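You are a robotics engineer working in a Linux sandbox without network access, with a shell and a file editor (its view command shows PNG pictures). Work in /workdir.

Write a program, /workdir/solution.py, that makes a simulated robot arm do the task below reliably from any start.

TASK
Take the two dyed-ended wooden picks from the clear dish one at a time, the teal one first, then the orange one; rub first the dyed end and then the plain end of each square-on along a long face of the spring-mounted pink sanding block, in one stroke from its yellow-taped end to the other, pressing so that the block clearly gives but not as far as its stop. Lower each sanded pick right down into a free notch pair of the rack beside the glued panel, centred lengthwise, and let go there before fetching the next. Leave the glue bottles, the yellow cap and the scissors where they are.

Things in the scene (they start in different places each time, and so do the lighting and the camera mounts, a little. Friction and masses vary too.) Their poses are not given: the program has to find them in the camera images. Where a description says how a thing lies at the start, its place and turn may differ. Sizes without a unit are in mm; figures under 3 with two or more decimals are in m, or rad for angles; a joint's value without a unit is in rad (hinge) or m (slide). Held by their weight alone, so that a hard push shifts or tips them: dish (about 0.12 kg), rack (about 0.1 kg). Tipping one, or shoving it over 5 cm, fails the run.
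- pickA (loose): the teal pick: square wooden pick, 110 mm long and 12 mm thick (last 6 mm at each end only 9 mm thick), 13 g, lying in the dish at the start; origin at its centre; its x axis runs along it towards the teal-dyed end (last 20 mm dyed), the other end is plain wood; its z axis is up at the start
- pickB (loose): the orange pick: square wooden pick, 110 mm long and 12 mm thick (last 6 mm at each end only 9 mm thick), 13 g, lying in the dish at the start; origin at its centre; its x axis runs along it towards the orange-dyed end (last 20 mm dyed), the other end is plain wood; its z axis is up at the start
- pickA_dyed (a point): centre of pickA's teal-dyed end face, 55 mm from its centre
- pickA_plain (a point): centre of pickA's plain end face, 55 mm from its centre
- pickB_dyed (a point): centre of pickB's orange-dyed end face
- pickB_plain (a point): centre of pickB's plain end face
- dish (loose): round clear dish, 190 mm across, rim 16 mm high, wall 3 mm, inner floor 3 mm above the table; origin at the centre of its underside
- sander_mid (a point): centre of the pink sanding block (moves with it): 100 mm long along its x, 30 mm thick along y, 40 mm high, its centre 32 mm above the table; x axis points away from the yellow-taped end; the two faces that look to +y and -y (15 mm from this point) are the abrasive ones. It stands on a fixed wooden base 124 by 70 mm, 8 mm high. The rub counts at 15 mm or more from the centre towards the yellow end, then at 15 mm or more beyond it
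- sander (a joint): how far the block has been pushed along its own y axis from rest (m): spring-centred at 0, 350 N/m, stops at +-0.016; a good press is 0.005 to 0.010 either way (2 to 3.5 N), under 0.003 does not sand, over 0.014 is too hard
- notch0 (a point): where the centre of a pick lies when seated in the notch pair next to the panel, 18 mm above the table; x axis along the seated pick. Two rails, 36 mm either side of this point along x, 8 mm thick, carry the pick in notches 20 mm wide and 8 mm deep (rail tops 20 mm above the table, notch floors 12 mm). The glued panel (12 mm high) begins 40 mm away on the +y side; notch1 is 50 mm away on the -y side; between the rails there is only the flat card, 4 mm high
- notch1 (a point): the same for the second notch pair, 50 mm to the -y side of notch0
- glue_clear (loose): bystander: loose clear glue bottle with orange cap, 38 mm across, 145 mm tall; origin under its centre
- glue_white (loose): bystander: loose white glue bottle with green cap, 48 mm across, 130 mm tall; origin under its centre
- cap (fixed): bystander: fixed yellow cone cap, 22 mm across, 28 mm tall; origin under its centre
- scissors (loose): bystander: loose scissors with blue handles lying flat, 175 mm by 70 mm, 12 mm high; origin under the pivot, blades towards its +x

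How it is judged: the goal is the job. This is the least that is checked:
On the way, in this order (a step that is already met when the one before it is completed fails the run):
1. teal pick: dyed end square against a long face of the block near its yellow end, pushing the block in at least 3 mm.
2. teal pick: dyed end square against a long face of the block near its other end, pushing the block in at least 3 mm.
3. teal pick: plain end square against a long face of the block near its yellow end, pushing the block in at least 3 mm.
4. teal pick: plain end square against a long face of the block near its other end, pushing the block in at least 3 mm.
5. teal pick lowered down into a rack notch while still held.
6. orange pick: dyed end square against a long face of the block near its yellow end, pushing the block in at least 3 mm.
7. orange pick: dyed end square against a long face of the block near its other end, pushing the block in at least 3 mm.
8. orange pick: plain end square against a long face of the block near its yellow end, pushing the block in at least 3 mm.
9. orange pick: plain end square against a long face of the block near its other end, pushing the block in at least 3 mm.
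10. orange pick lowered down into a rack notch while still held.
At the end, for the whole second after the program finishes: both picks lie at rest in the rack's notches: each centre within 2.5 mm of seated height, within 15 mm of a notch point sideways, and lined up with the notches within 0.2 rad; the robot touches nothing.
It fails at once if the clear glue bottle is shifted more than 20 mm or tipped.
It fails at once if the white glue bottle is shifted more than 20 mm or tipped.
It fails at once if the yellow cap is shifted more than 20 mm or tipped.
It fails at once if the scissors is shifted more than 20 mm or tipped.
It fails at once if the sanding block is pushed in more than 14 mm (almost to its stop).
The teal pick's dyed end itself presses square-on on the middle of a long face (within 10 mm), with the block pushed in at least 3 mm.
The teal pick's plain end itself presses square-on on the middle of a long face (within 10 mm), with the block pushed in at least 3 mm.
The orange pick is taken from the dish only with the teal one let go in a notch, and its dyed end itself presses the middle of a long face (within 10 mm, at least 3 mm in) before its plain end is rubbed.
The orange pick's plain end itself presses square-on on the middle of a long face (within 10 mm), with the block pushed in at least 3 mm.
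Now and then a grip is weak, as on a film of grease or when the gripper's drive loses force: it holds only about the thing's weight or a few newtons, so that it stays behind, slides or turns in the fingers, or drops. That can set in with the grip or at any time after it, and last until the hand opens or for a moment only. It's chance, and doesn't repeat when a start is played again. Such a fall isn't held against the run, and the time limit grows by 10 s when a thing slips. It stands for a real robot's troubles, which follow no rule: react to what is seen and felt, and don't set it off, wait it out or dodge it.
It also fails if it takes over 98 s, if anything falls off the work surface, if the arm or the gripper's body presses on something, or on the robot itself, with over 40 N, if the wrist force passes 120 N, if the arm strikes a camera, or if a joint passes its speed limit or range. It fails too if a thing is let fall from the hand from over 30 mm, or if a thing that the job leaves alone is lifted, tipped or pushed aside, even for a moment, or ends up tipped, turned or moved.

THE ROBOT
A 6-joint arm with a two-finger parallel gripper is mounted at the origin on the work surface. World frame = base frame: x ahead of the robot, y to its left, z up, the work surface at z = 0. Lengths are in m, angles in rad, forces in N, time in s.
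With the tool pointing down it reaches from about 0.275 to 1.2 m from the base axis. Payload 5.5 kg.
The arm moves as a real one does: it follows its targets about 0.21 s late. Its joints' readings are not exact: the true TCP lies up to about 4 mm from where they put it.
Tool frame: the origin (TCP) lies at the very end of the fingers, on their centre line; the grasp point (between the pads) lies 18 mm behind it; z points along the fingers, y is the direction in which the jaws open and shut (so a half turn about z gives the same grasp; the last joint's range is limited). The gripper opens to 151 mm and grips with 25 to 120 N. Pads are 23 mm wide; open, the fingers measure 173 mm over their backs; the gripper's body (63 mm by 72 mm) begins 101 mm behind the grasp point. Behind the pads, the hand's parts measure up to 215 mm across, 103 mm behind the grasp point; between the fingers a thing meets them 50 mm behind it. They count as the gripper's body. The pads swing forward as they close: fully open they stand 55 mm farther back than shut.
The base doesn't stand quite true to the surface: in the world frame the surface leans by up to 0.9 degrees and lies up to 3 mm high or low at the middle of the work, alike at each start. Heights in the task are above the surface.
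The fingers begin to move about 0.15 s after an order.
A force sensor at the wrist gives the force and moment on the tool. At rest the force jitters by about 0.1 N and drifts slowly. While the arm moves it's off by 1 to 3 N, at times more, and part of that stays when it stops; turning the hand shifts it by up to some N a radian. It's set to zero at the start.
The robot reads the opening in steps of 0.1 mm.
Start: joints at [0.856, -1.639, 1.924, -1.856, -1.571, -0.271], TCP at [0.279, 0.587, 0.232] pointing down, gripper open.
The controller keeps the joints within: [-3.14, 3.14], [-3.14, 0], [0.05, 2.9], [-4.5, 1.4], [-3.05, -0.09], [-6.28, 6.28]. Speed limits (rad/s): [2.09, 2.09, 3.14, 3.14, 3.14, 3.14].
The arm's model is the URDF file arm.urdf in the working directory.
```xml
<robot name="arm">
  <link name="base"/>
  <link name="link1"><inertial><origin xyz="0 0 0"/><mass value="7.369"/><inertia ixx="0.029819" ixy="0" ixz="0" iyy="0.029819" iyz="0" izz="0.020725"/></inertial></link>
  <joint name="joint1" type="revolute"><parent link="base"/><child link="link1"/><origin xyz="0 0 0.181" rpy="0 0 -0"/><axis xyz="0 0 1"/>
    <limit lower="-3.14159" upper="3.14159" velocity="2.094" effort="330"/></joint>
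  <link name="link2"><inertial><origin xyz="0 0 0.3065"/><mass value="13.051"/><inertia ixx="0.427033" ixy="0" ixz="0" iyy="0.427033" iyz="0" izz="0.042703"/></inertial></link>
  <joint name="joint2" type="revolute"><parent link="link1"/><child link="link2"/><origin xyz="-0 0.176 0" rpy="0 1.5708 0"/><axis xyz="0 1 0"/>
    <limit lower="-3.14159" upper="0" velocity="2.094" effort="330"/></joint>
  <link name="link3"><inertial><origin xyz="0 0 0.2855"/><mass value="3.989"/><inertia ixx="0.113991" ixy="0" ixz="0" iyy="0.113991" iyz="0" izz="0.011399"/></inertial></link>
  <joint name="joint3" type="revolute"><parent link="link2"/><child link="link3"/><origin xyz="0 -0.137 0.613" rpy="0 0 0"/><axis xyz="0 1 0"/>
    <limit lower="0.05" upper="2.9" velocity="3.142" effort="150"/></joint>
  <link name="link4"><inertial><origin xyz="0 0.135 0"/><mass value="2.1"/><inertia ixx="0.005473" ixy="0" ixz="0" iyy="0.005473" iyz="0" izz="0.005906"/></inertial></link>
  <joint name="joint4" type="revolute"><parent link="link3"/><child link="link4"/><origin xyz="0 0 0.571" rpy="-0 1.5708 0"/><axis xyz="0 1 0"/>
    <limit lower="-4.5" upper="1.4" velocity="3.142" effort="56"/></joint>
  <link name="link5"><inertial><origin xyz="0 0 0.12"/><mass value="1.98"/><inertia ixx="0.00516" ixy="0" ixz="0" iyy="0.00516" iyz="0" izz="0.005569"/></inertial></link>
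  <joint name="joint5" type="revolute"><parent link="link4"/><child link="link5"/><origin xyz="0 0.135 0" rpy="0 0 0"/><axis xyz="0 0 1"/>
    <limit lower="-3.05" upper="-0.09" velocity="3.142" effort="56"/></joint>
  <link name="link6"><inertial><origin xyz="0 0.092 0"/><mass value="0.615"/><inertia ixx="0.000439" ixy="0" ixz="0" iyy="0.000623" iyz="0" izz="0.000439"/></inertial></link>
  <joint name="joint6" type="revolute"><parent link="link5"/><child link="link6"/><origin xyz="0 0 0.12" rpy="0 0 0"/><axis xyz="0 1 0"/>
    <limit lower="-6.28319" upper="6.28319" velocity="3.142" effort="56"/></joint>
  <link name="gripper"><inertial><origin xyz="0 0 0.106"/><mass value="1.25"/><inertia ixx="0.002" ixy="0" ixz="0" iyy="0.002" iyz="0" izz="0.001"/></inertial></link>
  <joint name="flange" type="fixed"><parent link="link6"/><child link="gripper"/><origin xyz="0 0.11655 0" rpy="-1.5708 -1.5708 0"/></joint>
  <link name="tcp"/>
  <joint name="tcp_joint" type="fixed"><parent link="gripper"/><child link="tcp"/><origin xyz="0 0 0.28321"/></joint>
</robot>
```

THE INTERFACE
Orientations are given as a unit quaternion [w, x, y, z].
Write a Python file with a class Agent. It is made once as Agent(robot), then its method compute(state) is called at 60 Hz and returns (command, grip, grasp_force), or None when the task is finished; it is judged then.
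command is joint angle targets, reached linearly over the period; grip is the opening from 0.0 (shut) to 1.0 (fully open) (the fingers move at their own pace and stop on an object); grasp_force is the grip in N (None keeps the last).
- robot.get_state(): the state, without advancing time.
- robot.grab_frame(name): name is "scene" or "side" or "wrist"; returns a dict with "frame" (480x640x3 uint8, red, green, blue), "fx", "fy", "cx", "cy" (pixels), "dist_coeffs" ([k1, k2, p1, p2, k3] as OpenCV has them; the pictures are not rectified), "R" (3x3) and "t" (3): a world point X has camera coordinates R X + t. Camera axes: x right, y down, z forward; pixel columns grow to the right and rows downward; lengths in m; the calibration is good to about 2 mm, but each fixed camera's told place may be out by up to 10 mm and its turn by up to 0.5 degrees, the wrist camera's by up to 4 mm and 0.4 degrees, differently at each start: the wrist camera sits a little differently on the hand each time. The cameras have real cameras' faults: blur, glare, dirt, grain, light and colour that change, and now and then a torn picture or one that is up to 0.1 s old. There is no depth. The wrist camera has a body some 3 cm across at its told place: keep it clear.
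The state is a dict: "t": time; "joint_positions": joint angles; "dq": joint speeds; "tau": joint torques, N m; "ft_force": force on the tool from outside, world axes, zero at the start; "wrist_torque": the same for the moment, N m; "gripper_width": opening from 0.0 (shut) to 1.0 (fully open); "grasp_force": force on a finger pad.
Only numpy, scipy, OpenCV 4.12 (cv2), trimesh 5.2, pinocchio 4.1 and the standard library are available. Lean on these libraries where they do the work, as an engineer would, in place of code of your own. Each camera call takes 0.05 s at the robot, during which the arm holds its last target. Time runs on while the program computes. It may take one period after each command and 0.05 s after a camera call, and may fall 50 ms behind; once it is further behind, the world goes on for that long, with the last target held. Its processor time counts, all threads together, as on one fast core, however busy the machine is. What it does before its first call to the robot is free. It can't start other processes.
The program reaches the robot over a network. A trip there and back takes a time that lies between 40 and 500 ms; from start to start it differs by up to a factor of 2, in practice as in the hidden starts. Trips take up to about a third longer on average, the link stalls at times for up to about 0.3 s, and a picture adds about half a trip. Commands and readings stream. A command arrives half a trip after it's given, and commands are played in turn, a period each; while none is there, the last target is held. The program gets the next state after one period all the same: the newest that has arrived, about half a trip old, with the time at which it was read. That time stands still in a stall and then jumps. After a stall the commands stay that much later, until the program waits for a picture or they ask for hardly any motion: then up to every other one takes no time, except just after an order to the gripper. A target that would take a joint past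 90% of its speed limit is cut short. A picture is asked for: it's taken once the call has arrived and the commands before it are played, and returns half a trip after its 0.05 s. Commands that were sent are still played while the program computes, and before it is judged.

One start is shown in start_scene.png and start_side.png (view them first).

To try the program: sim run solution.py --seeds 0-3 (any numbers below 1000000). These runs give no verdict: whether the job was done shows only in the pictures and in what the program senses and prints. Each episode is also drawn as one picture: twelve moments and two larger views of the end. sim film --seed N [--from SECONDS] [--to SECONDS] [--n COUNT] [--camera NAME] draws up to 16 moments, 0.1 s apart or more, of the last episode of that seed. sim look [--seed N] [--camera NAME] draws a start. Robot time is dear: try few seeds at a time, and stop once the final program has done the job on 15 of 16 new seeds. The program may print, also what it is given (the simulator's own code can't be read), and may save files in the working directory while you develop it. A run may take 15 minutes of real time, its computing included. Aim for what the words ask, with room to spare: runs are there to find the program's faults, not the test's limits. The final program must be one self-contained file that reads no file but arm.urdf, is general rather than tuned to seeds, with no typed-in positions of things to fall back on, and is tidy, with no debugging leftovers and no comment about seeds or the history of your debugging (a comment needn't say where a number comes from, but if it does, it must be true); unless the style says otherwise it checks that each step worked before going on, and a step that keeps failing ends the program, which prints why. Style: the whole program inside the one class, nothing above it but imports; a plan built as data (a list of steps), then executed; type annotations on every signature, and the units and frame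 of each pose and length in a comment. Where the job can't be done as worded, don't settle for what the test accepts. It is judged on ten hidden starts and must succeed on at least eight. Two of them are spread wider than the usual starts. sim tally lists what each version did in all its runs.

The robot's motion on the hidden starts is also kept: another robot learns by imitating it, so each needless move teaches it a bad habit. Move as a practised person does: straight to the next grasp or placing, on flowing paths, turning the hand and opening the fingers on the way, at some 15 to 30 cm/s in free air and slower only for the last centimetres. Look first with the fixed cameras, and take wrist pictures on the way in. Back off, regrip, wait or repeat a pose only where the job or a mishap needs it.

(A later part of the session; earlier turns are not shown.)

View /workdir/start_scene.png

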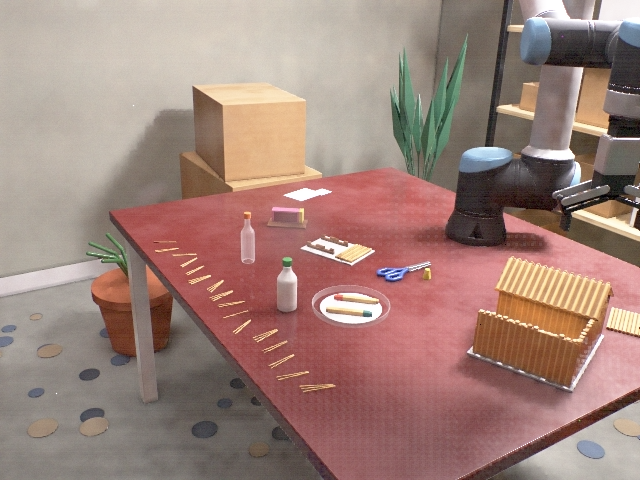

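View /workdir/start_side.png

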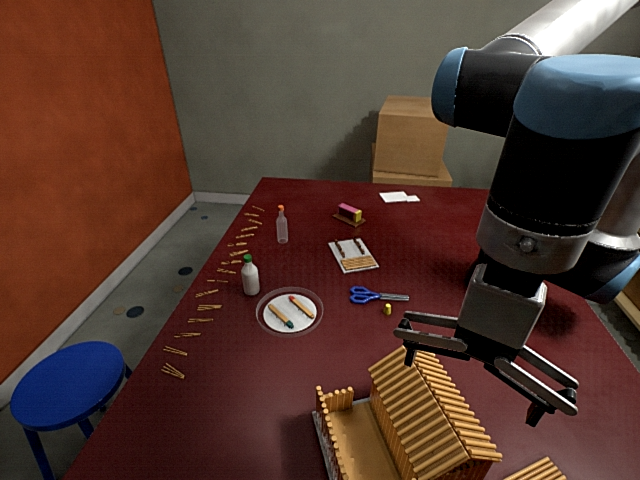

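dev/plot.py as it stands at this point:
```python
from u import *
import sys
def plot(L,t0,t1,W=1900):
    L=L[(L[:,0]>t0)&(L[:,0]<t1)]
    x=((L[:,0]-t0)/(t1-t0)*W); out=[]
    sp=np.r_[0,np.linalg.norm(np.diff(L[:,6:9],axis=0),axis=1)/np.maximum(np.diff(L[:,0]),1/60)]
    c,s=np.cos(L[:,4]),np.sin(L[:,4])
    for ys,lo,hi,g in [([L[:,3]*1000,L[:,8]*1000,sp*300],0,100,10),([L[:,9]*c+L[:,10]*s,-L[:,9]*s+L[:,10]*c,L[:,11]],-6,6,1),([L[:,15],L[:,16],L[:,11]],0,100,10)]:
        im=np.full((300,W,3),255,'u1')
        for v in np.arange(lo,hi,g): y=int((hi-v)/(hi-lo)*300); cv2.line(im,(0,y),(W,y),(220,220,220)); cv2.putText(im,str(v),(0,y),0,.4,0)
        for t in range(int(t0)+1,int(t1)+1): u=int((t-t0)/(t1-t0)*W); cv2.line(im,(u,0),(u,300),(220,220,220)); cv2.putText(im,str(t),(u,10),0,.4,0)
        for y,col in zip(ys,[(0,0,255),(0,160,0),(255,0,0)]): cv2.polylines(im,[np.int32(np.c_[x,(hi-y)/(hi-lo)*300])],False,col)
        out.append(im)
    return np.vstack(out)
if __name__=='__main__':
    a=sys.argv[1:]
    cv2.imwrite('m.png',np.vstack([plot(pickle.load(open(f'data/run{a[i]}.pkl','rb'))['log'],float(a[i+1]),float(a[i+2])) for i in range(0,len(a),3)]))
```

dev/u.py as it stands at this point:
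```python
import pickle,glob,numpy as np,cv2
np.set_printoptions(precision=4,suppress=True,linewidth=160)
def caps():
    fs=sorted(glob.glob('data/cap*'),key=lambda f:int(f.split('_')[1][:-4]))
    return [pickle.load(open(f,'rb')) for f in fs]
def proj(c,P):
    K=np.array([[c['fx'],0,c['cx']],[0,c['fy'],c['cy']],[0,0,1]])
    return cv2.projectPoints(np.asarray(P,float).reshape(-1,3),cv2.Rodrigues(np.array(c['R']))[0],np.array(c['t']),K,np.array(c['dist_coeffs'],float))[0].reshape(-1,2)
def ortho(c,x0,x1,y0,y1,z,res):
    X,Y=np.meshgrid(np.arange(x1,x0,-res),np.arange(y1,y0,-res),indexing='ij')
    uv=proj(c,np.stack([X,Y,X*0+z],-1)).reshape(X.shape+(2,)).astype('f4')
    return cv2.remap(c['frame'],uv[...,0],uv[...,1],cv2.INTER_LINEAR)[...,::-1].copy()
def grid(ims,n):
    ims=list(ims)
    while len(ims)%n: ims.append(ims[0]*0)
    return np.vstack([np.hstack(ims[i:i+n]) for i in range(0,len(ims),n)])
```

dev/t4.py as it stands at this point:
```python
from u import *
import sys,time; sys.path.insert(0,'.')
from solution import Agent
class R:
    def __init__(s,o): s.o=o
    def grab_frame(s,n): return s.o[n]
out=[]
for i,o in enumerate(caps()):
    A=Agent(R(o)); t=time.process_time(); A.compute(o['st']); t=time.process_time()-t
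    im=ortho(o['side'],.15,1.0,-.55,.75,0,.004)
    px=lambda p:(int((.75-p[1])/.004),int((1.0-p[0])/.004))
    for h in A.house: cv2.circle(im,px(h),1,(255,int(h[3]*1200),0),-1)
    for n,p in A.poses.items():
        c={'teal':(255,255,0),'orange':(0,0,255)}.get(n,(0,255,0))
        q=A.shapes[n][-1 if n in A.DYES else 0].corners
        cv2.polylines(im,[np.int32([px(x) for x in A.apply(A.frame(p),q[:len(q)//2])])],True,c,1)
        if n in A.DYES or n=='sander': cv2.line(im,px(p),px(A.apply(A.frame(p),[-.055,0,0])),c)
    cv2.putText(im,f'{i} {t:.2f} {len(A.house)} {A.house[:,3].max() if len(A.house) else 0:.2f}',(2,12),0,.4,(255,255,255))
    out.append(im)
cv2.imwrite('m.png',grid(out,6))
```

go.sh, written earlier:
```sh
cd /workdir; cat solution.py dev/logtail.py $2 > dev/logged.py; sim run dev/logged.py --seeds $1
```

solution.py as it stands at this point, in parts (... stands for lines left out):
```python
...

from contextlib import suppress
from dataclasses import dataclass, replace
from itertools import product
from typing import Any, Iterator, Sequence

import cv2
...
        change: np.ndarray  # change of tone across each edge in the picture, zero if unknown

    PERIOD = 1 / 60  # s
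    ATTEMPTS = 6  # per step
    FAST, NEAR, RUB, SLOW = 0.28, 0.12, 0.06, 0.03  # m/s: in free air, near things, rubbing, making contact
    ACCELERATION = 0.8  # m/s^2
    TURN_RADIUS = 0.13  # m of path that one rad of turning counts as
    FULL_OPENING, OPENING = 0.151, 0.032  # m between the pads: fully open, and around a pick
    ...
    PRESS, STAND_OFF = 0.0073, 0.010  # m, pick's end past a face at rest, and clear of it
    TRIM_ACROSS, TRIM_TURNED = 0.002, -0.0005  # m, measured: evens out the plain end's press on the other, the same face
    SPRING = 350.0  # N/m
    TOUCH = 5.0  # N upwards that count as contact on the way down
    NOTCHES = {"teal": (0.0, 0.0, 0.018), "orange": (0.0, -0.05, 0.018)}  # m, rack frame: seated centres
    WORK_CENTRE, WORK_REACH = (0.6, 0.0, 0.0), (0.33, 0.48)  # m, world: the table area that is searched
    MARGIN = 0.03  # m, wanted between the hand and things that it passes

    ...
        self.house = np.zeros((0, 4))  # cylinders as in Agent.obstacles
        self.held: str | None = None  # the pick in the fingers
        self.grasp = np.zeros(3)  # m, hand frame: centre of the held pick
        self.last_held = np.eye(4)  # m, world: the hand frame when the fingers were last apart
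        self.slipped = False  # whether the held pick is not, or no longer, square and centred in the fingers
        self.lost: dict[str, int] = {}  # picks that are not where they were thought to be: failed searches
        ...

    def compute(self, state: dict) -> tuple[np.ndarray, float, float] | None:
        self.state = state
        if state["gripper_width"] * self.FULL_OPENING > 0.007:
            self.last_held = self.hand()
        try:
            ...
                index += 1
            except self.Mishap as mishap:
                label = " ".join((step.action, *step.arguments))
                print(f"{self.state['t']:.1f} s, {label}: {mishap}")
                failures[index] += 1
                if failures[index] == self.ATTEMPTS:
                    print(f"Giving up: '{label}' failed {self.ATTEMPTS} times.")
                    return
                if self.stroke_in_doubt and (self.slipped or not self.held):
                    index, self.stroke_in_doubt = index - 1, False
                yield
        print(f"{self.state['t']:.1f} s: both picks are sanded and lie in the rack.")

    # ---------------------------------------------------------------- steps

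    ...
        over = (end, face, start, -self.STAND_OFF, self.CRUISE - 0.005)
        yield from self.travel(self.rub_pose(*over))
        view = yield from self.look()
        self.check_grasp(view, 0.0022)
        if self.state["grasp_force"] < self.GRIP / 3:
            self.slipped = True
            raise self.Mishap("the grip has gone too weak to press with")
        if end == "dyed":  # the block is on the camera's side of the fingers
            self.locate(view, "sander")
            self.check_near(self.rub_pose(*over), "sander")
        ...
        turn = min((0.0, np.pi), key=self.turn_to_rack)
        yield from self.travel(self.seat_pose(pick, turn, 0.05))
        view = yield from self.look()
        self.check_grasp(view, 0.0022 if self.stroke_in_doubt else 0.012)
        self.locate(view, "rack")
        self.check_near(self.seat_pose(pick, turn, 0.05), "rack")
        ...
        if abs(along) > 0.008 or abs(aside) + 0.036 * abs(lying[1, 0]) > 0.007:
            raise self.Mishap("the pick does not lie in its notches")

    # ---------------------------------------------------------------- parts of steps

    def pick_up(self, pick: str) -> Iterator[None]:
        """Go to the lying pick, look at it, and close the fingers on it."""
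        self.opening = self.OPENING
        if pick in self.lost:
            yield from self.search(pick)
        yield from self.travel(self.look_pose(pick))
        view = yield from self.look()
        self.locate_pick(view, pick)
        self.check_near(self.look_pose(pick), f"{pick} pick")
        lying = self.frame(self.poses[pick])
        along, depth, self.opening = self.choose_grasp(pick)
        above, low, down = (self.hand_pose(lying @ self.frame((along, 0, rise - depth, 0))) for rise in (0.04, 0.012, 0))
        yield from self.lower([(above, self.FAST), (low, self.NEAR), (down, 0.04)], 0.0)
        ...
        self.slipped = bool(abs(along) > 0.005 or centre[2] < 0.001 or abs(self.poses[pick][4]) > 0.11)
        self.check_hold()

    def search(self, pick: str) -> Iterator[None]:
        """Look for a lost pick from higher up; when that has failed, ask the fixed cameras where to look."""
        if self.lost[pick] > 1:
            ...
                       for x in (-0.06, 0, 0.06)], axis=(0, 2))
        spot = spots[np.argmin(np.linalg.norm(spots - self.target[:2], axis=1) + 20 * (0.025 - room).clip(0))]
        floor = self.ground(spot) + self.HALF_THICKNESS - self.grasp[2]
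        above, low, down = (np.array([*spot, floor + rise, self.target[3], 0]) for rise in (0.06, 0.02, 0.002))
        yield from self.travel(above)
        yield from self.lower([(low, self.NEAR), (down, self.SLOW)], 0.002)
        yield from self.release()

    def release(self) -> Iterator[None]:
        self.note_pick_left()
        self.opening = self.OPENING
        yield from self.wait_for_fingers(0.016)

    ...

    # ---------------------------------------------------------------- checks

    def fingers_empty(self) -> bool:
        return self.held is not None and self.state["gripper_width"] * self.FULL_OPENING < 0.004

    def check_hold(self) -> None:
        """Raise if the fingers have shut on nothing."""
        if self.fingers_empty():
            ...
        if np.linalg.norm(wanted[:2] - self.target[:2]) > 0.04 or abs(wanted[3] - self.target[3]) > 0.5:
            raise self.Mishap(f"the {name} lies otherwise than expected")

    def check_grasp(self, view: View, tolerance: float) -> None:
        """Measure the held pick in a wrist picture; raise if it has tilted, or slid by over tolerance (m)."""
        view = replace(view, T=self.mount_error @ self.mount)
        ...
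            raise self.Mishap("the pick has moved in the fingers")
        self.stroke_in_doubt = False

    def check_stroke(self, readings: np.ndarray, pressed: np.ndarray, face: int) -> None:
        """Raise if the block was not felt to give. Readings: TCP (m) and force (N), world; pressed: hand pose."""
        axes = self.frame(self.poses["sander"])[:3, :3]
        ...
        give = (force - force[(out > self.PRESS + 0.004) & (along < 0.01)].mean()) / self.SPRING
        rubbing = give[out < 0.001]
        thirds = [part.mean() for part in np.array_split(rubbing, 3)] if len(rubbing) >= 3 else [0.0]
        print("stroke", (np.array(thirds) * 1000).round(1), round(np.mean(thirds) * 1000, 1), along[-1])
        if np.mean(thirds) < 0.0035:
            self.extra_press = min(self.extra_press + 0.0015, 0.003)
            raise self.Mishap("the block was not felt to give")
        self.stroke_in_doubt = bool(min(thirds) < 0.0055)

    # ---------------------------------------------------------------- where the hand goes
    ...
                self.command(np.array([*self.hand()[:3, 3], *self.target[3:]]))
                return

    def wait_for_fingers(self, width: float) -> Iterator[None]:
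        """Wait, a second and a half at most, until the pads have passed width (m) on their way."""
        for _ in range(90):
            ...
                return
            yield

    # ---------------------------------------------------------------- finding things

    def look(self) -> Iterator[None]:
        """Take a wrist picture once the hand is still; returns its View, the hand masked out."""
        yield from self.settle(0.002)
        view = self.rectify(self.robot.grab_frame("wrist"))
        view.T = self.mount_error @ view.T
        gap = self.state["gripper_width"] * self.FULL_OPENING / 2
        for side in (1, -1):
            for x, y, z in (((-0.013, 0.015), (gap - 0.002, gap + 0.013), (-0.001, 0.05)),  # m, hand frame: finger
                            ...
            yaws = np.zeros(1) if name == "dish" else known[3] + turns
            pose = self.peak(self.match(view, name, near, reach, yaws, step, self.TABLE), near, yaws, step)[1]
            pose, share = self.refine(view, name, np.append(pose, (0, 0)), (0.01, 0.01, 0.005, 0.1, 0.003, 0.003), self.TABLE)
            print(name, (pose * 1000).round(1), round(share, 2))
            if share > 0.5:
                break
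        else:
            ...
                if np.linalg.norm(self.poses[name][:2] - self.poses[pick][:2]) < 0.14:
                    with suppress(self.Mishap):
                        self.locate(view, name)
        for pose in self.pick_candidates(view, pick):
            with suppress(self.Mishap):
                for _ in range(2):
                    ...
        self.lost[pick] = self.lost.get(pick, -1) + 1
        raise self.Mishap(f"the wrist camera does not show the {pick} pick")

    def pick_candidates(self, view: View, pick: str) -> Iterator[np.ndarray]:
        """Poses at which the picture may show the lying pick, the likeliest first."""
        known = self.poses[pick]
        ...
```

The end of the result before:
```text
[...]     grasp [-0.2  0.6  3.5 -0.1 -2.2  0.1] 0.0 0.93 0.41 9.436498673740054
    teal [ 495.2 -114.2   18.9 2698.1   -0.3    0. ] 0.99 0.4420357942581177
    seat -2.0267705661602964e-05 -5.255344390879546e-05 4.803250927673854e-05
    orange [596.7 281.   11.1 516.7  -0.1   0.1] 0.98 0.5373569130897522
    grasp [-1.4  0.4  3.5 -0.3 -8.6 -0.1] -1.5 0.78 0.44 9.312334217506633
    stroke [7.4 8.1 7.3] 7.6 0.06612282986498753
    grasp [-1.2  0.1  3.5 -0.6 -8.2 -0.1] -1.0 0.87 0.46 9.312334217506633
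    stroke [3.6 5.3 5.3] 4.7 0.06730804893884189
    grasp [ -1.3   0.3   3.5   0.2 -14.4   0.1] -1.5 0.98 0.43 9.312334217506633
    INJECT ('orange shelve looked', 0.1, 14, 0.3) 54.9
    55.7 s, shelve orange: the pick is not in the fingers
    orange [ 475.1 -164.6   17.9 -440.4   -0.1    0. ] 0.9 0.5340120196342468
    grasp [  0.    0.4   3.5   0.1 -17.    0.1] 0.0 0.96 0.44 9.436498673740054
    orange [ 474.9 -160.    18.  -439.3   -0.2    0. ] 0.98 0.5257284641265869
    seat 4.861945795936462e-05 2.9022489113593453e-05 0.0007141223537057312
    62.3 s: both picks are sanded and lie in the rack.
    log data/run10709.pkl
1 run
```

```bash
cd /workdir; python dev/plot.py 10709 15 29; python - <<'E'
import sys;sys.path.insert(0,'dev')
from u import *
D=pickle.load(open('data/run10709.pkl','rb'));P=D['pics'][3:]
print(D['poses'],D['err'])
cv2.imwrite('m2.png',grid([c['frame'][:400,80:560,::-1] for c in P[1:9]],4))
E
```

View /workdir/m.png

View /workdir/m2.png

```text
{'rack': array([ 0.4961, -0.1147,  0.    ,  5.8432,  0.001 ,  0.0009]), 'dish': array([ 0.605 ,  0.2525,  0.0022, -0.0019, -0.0005, -0.0003]), 'sander': array([ 0.5095, -0.2861, -0.0001,  0.0201, -0.0058,  0.002 ]), 'glue_white': array([0.7225, 0.1425, 0.    , 0.    , 0.    , 0.    ]), 'glue_clear': array([ 0.7421, -0.1376,  0.    ,  0.    ,  0.    ,  0.    ]), 'cap': array([0.4215, 0.0737, 0.    , 0.    , 0.    , 0.    ]), 'scissors': array([ 0.3498, -0.0162,  0.    ,  3.0313,  0.    ,  0.    ]), 'teal': array([ 0.4952, -0.1142,  0.0189,  2.6981, -0.0003,  0.    ]), 'orange': array([ 0.4749, -0.16  ,  0.018 , -0.4393, -0.0002,  0.    ])} [[ 1.      0.      0.0008  0.0016]
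 [-0.      1.      0.0003  0.0023]
 [-0.0008 -0.0003  1.      0.0023]
 [ 0.      0.      0.      1.    ]]
```

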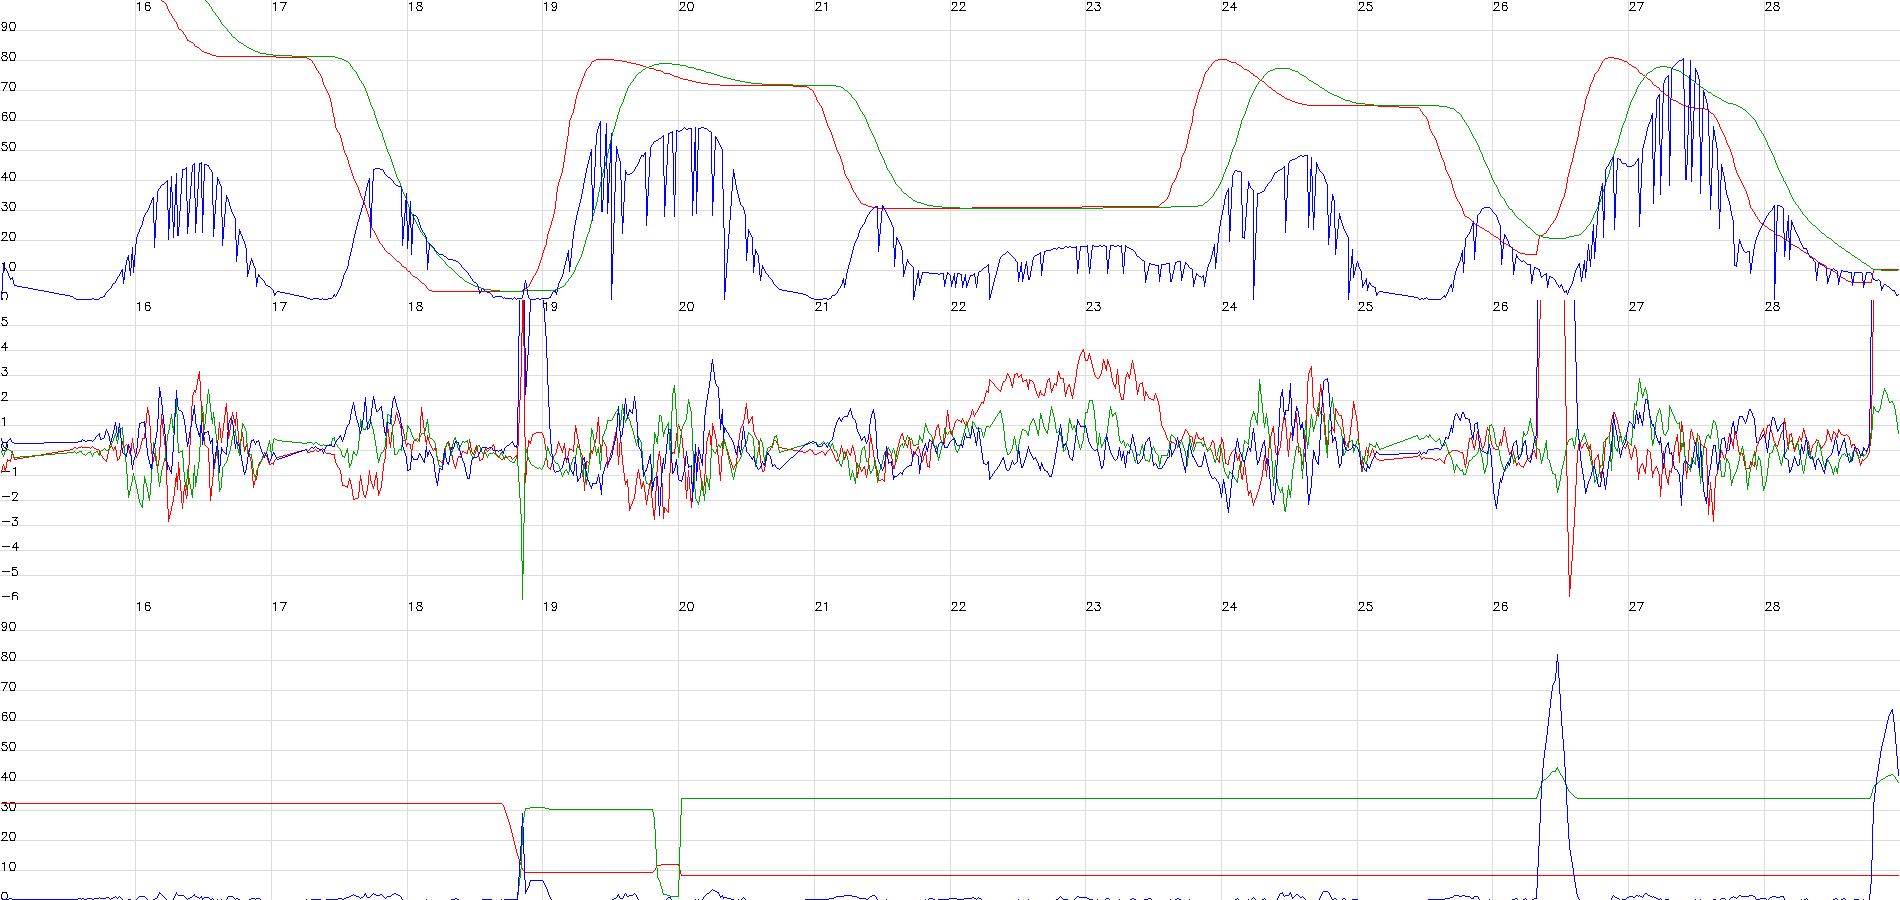

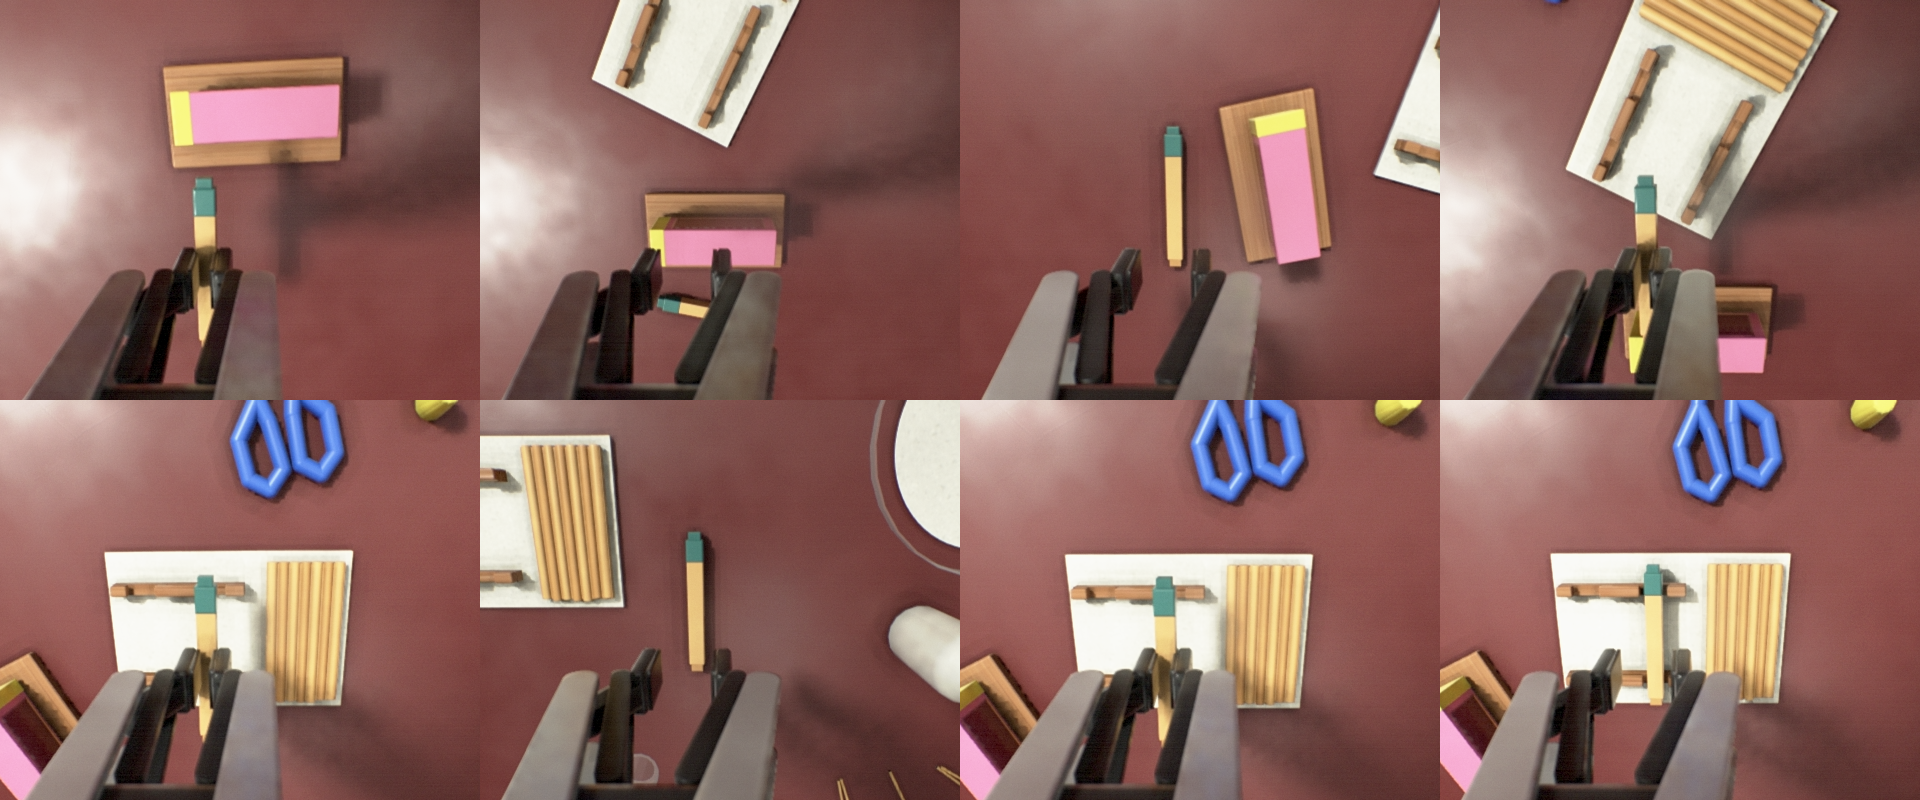

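```bash
cd /workdir; python - <<'E'
s=open('solution.py').read()
def R(a,b):
    global s
    assert s.count(a)==1,a
    s=s.replace(a,b)
def SEC(a,b,new):
    global s
    i=s.index(a); j=s.index(b,i); s=s[:i]+new+s[j:]
R("ATTEMPTS = 6","ATTEMPTS = 8")
R("    FAST, NEAR, RUB, SLOW = 0.28, 0.12, 0.06, 0.03  # m/s: in free air, near things, rubbing, making contact\n",
  "    FAST, NEAR, RUB = 0.28, 0.15, 0.06  # m/s: in free air, near things, along the block\n    SLOW, GENTLE = 0.035, 0.012  # m/s: over the last centimetre, and where a hard contact may come early\n")
R("(0.6, 0.0, 0.0), (0.33, 0.48)","(0.6, -0.02, 0.0), (0.33, 0.52)")
R("        self.last_held =","        self.grasp_width = 0.0  # m between the pads just after they closed on it\n        self.last_held =")
R("""        if state["gripper_width"] * self.FULL_OPENING > 0.007:""","""        if self.width() > 0.007:""")
SEC("        self.check_grasp(view, 0.0022)\n","        if end == \"dyed\":  # the block","        self.check_grasp(view, pressing=True)\n")
SEC("        self.check_grasp(view, 0.0022 if","    # ---------------------------------------------------------------- parts of steps",'''        self.check_grasp(view, pressing=False)
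        self.locate(view, "rack")
        self.check_near(self.seat_pose(pick, turn, 0.05), "rack")
        above, low, seated = (self.seat_pose(pick, turn, rise) for rise in (0.03, 0.009, 0.0))
        last_speed = self.GENTLE if self.grip_changed() else 1.5 * self.GENTLE
        yield from self.lower([(above, self.NEAR), (low, self.NEAR), (seated, last_speed)], 0.004)
        short = self.target[2] - seated[2]
        yield from self.release()
        if short > 0.003:
            raise self.Mishap("the pick met the rack too early to be sure that it went right down")
        yield from self.travel(self.seat_pose(pick, turn, 0.06))
        for _ in range(2):
            view = yield from self.look()
            if self.measure_pick(view, pick, [self.poses[pick]]):
                break
        else:
            raise self.Mishap("the pick is not where it was let go")
        lying = np.linalg.inv(self.frame(self.poses["rack"])) @ self.frame(self.poses[pick])
        along, aside = lying[:2, 3] - self.NOTCHES[pick][:2]
        if abs(along) > 0.008 or abs(aside) + 0.036 * abs(lying[1, 0]) > 0.007:
            raise self.Mishap("the pick does not lie in its notches")
        self.report(f"{pick} pick seated, {along * 1000:+.1f} mm along and {aside * 1000:+.1f} mm across its notches")

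''')
SEC("        lying = self.frame(self.poses[pick])\n        along, depth","    def search(",'''        for other in set(self.DYES) - self.measured:
            self.measure_pick(view, other, islice(self.pick_candidates(view, other), 1))
        lying = self.frame(self.poses[pick])
        along, depth, opening = self.choose_grasp(pick)
        self.opening = opening
        above, low, down = (self.hand_pose(lying @ self.frame((along, 0, rise - depth, 0))) for rise in (0.04, 0.012, 0))
        last_speed = self.SLOW if self.in_dish(pick) else self.GENTLE
        yield from self.lower([(above, self.FAST), (low, self.NEAR), (down, last_speed)], 0.0)
        centre = self.apply(np.linalg.inv(self.frame(self.target)), lying[:3, 3])
        if centre[2] < -0.003:
            self.lost[pick] = 0
            raise self.Mishap("the fingers met something on the way down")
        yield from self.set_fingers(0.0, 0.0135, 0.06)
        if self.grip_weak():
            self.report("the grip is weak: closing the fingers anew")
            yield from self.set_fingers(opening, 0.018, 0.06)
            yield from self.set_fingers(0.0, 0.0135, 0.06)
        self.held, self.grasp, self.grasp_width, self.extra_press = pick, centre * (1, 0, 1), self.width(), 0.0
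        self.slipped = bool(abs(along) > 0.005 or centre[2] < 0.001 or abs(self.poses[pick][4]) > 0.11)
        self.check_hold()

''')
R("for rise in (0.06, 0.02, 0.002))","for rise in (0.06, 0.011, 0.001))")
R("(down, self.SLOW)], 0.002)","(down, self.GENTLE)], 0.0)")
R("""        self.opening = self.OPENING
        yield from self.wait_for_fingers(0.016)""","""        yield from self.set_fingers(self.OPENING, 0.016, 0.0)""")
SEC("    def fingers_empty","    def check_hold",'''    def width(self) -> float:
        """The gap between the pads (m) as last read."""
        return self.state["gripper_width"] * self.FULL_OPENING

    def fingers_empty(self) -> bool:
        return self.held is not None and self.width() < 0.004

    def grip_weak(self) -> bool:
        return self.state["grasp_force"] < self.GRIP / 3

    def grip_changed(self) -> bool:
        """Whether the pads have shifted since they closed: they sink in deeper when the pick slides to their tips."""
        return abs(self.width() - self.grasp_width) > 0.0005

''')
SEC("    def check_grasp","    def check_stroke",'''    def check_grasp(self, view: View, pressing: bool) -> None:
        """Measure the held pick in a wrist picture; raise if the grip is no longer fit to press, or else to place, with."""
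        view = replace(view, T=self.mount_error @ self.mount)
        x = np.arange(0.013, 0.055, 0.0005)  # m, hand frame
        top = [[(along, aside, self.grasp[2] + self.HALF_THICKNESS) for aside in (-0.003, 0, 0.003)] for along in x]
        redness = self.sample(view.colour, self.project(view, np.eye(4), top))[..., 1].mean(1)
        step = self.dye_sign(self.held) * np.convolve(redness, np.repeat((1 / 8, -1 / 8), 8), "valid")
        guess = np.array([x[step.argmax() + 8] - 0.035, 0, self.grasp[2], 0, 0, 0])  # the dye starts 35 mm from the centre
        pose = self.refine(view, self.held, guess, (0.001, 0.0005, 0.0003, 0.002, 0.1, 0.002), None)[0]
        seen, strict = step.max() > self.LEAST_DYE, self.stroke_in_doubt or self.extra_press > 0
        tolerance = 0.002 if strict else 0.004 if pressing else 0.012  # m along the pick
        moved = not seen or abs(pose[0] - self.grasp[0]) > tolerance or abs(pose[4]) > 0.13
        self.grasp[0] = pose[0] if seen else 0.0
        if not moved:
            self.stroke_in_doubt = False
        if moved or (pressing and (self.grip_changed() or self.grip_weak())):
            self.slipped = True
            raise self.Mishap("the pick has moved in the fingers" if moved else "the grip has given way")

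''')
R("""        print("stroke", (np.array(thirds) * 1000).round(1), round(np.mean(thirds) * 1000, 1), along[-1])
""","""        self.report(f"{self.held} pick rubbed, the block felt to give {np.mean(thirds) * 1000:.1f} mm")
""")
R("        self.stroke_in_doubt = bool(min(thirds) < 0.0055)","        self.stroke_in_doubt, self.extra_press = bool(min(thirds) < 0.0055), 0.0")
R("    TOUCH = 5.0","    LEAST_DYE = 0.04  # change in a tone's red to green ratio that counts as the start of the dye\n    TOUCH = 5.0")
SEC("    def wait_for_fingers","    # ---------------------------------------------------------------- finding",'''    def set_fingers(self, opening: float, passing: float, dwell: float) -> Iterator[None]:
        """Order an opening (m); wait, 1.5 s at most, until the pads pass a width (m), and dwell s more."""
        self.opening = opening
        until = self.state["t"] + 1.5
        while self.state["t"] < until:
            yield
            if (self.width() - passing) * (opening - passing) > 0:
                until = min(until, self.state["t"] + dwell)

''')
R("def look(self) -> Iterator[None]:","def look(self) -> Generator[None, None, View]:")
R("Any, Iterator,","Any, Generator, Iterable, Iterator,")
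R("import product","import islice, product")
R("""gap = self.state["gripper_width"] * self.FULL_OPENING / 2""","gap = self.width() / 2")
R("""            print(name, (pose * 1000).round(1), round(share, 2))\n""","")
SEC("        for pose in self.pick_candidates(view, pick):","    def pick_candidates",'''        if not self.measure_pick(view, pick, self.pick_candidates(view, pick)):
            self.lost[pick] = self.lost.get(pick, -1) + 1
            raise self.Mishap(f"the wrist camera does not show the {pick} pick")

    def measure_pick(self, view: View, pick: str, candidates: Iterable[np.ndarray]) -> bool:
        """Take the first candidate pose at which both the pick's edges and its own dye show; False if none does."""
        for pose in candidates:
            with suppress(self.Mishap):
                for _ in range(2):
                    spread = (0.01, 0.01, 0.0003, 0.1, 0.003, 0.001)
                    pose, share = self.refine(view, pick, self.resting(pose, pick), spread, None)
                if share > 0.45 and self.dye_strength(view, pick, pose) > self.LEAST_DYE:
                    self.poses[pick] = pose
                    self.measured.add(pick)
                    self.lost.pop(pick, None)
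                    return True
        return False

''')
R("""print(f"{self.state['t']:.1f} s, {label}: {mishap}")""","""self.report(f"{label}: {mishap}")""")
R("""print(f"Giving up: '{label}' failed {self.ATTEMPTS} times.")""","""self.report(f"giving up, since '{label}' has failed {self.ATTEMPTS} times")""")
R("""        print(f"{self.state['t']:.1f} s: both picks are sanded and lie in the rack.")
""","""        self.report("both picks are sanded and lie in the rack")

    def report(self, text: str) -> None:
        print(f"{self.state['t']:5.1f} s: {text}")
""")
open('solution.py','w').write(s)
s=open('dev/logtail.py').read()
s+='''
    def refine(s,view,name,*a):
        r=super().refine(view,name,*a); s.lastfit=r; return r
    def check_grasp(s,view,pressing):
        try: super().check_grasp(view,pressing)
        finally: s.note(f'g[{s.lastfit[0][0]*1000:.1f} p{s.lastfit[0][4]:.2f} w{s.width()*1000:.1f}/{s.grasp_width*1000:.1f}]')
    def locate(s,view,name):
        super().locate(view,name); s.note(f'{name[0]}{s.lastfit[1]:.2f}')
    def measure_pick(s,view,pick,c):
        r=super().measure_pick(view,pick,c); s.note(f'{pick[0].upper()}{s.lastfit[1]:.2f}'+('' if r else '!')); return r
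    def choose_faces(s):
        f=super().choose_faces(); s.note('TURN' if f[0]==f[1] else 'hop'); return f
    notes=''
    def note(s,t): s.notes+=' '+t
    def report(s,t): super().report(t+'   |'+s.notes); s.notes=''
'''
open('dev/logtail.py','w').write(s)
E
cat > dev/tilt.py <<'E'
_B=Agent
class Agent(_B):
    n=0
    def locate_pick(s,v,p):
        super().locate_pick(v,p)
        if p not in getattr(s,'done',[]):
            s.done=getattr(s,'done',[])+[p]; s.poses[p][4]=.17 if p=='teal' else -.17; s.poses[p][2]+=.001; s.t=1
    def choose_grasp(s,p): return 0.,s.GRASP_DEPTH,s.OPENING
    def pick_up(s,p):
        yield from super().pick_up(p); s.slipped=False
E
OMP_NUM_THREADS=1 python dev/t4.py; bash dev/go.sh 12 dev/tilt.py | cut -c1-170
```

View /workdir/m.png

```text
seed 12: ran (60.93 s, 1.19 s of it while the program computed)
  peaks (forces smoothed over 0.04 s; joint_speed as a share of its limit): {'wrist_N': 12.05, 'joint_speed': 0.7}
  printed:
    dish [618.5 116.6   2.2   4.6  -0.6  -0.5] 1.0
    teal [ 584.5  123.9   11.2 4262.    -0.1    0.1] 0.98 0.4592861533164978
    grasp [ -1.8   0.9   3.5   0.8 -73.7   0. ] -2.5 0.92 0.33 9.18816976127321
    sander [484.3 352.4   1.5  66.1  -1.7   2.2] 0.93
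    stroke [8.8 8.  7.4] 8.1 0.06735580309744141
    grasp [ -1.7   0.8   3.5   0.8 -73.5   0.1] -2.5 0.89 0.5 9.18816976127321
    stroke [5.2 4.  5.5] 4.9 0.0673682078126102
    grasp [ -1.3   0.5   3.5   0.9 -96.7   0.1] -2.5 0.8 0.43 9.18816976127321
    rack [ 426.9 -172.4    0.3 5824.4   -0.8    2.5] 0.92
    20.9 s, shelve teal: the pick stopped short of the notch floors
    teal [ 413.8 -307.7    6.4 -459.4   -0.2   -0.1] 0.95 0.4720505475997925
    grasp [  0.4   0.2   3.5  -0.2 -32.    0.1] 0.5 0.82 0.44 9.312334217506633
    rack [ 427.1 -172.1    0.5 5823.9   -0.3    2.5] 0.91
    teal [ 427.  -171.3   18.5 -459.9   -0.2    0. ] 1.0 0.5731505155563354
    seat -0.0003384046212268621 0.0007030839439232453 -0.0005856110211154001
    dish [618.9 117.3   1.9   2.1   0.1   0.2] 0.99
    orange [ 653.9  123.6   10.9 4825.2   -0.2    0.1] 0.97 0.5089713335037231
    grasp [ 1.8 -0.2  3.5 -0.2 -1.9 -0.1] 2.0 0.78 0.42 9.312334217506633
    sander [484.5 352.5   0.9  64.9  -2.6   2.9] 0.93
    stroke [5.  3.5 5. ] 4.5 0.06726852821693619
    grasp [  2.   -0.3   3.5  -0.3 -31.   -0.1] 2.0 0.79 0.43 9.312334217506633
    stroke [7.3 8.2 8. ] 7.8 0.06716225083920974
    grasp [ 0.9 -0.1  3.5 -0.1 41.   0. ] 2.0 0.93 0.43 9.312334217506633
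    rack [ 427.1 -172.2    1.  5824.2   -0.6    0.1] 0.91
    49.9 s, shelve orange: the pick stopped short of the notch floors
    orange [ 404.3 -306.4    7.  -462.3   -0.    -0. ] 0.89 0.4937553405761719
    grasp [  0.4   0.3   3.5  -0.1 -13.8   0. ] 0.5 0.79 0.45 9.18816976127321
    rack [ 427.2 -172.2    1.  5824.3   -0.5    0. ] 0.89
    orange [ 405.2 -216.3   19.  -457.8   -0.1    0. ] 0.96 0.5574345588684082
    seat -0.00017488595737574775 0.0006751260700475423 0.0010722483037362467
    59.4 s: both picks are sanded and lie in the rack.
    log data/run12840.pkl
seed 12 drawn, picture: /workdir/pics/film_70_12.png
1 run
Traceback (most recent call last):
  File "<stdin>", line 13, in <module>
  File "<stdin>", line 4, in R
AssertionError:         self.last_held =
```

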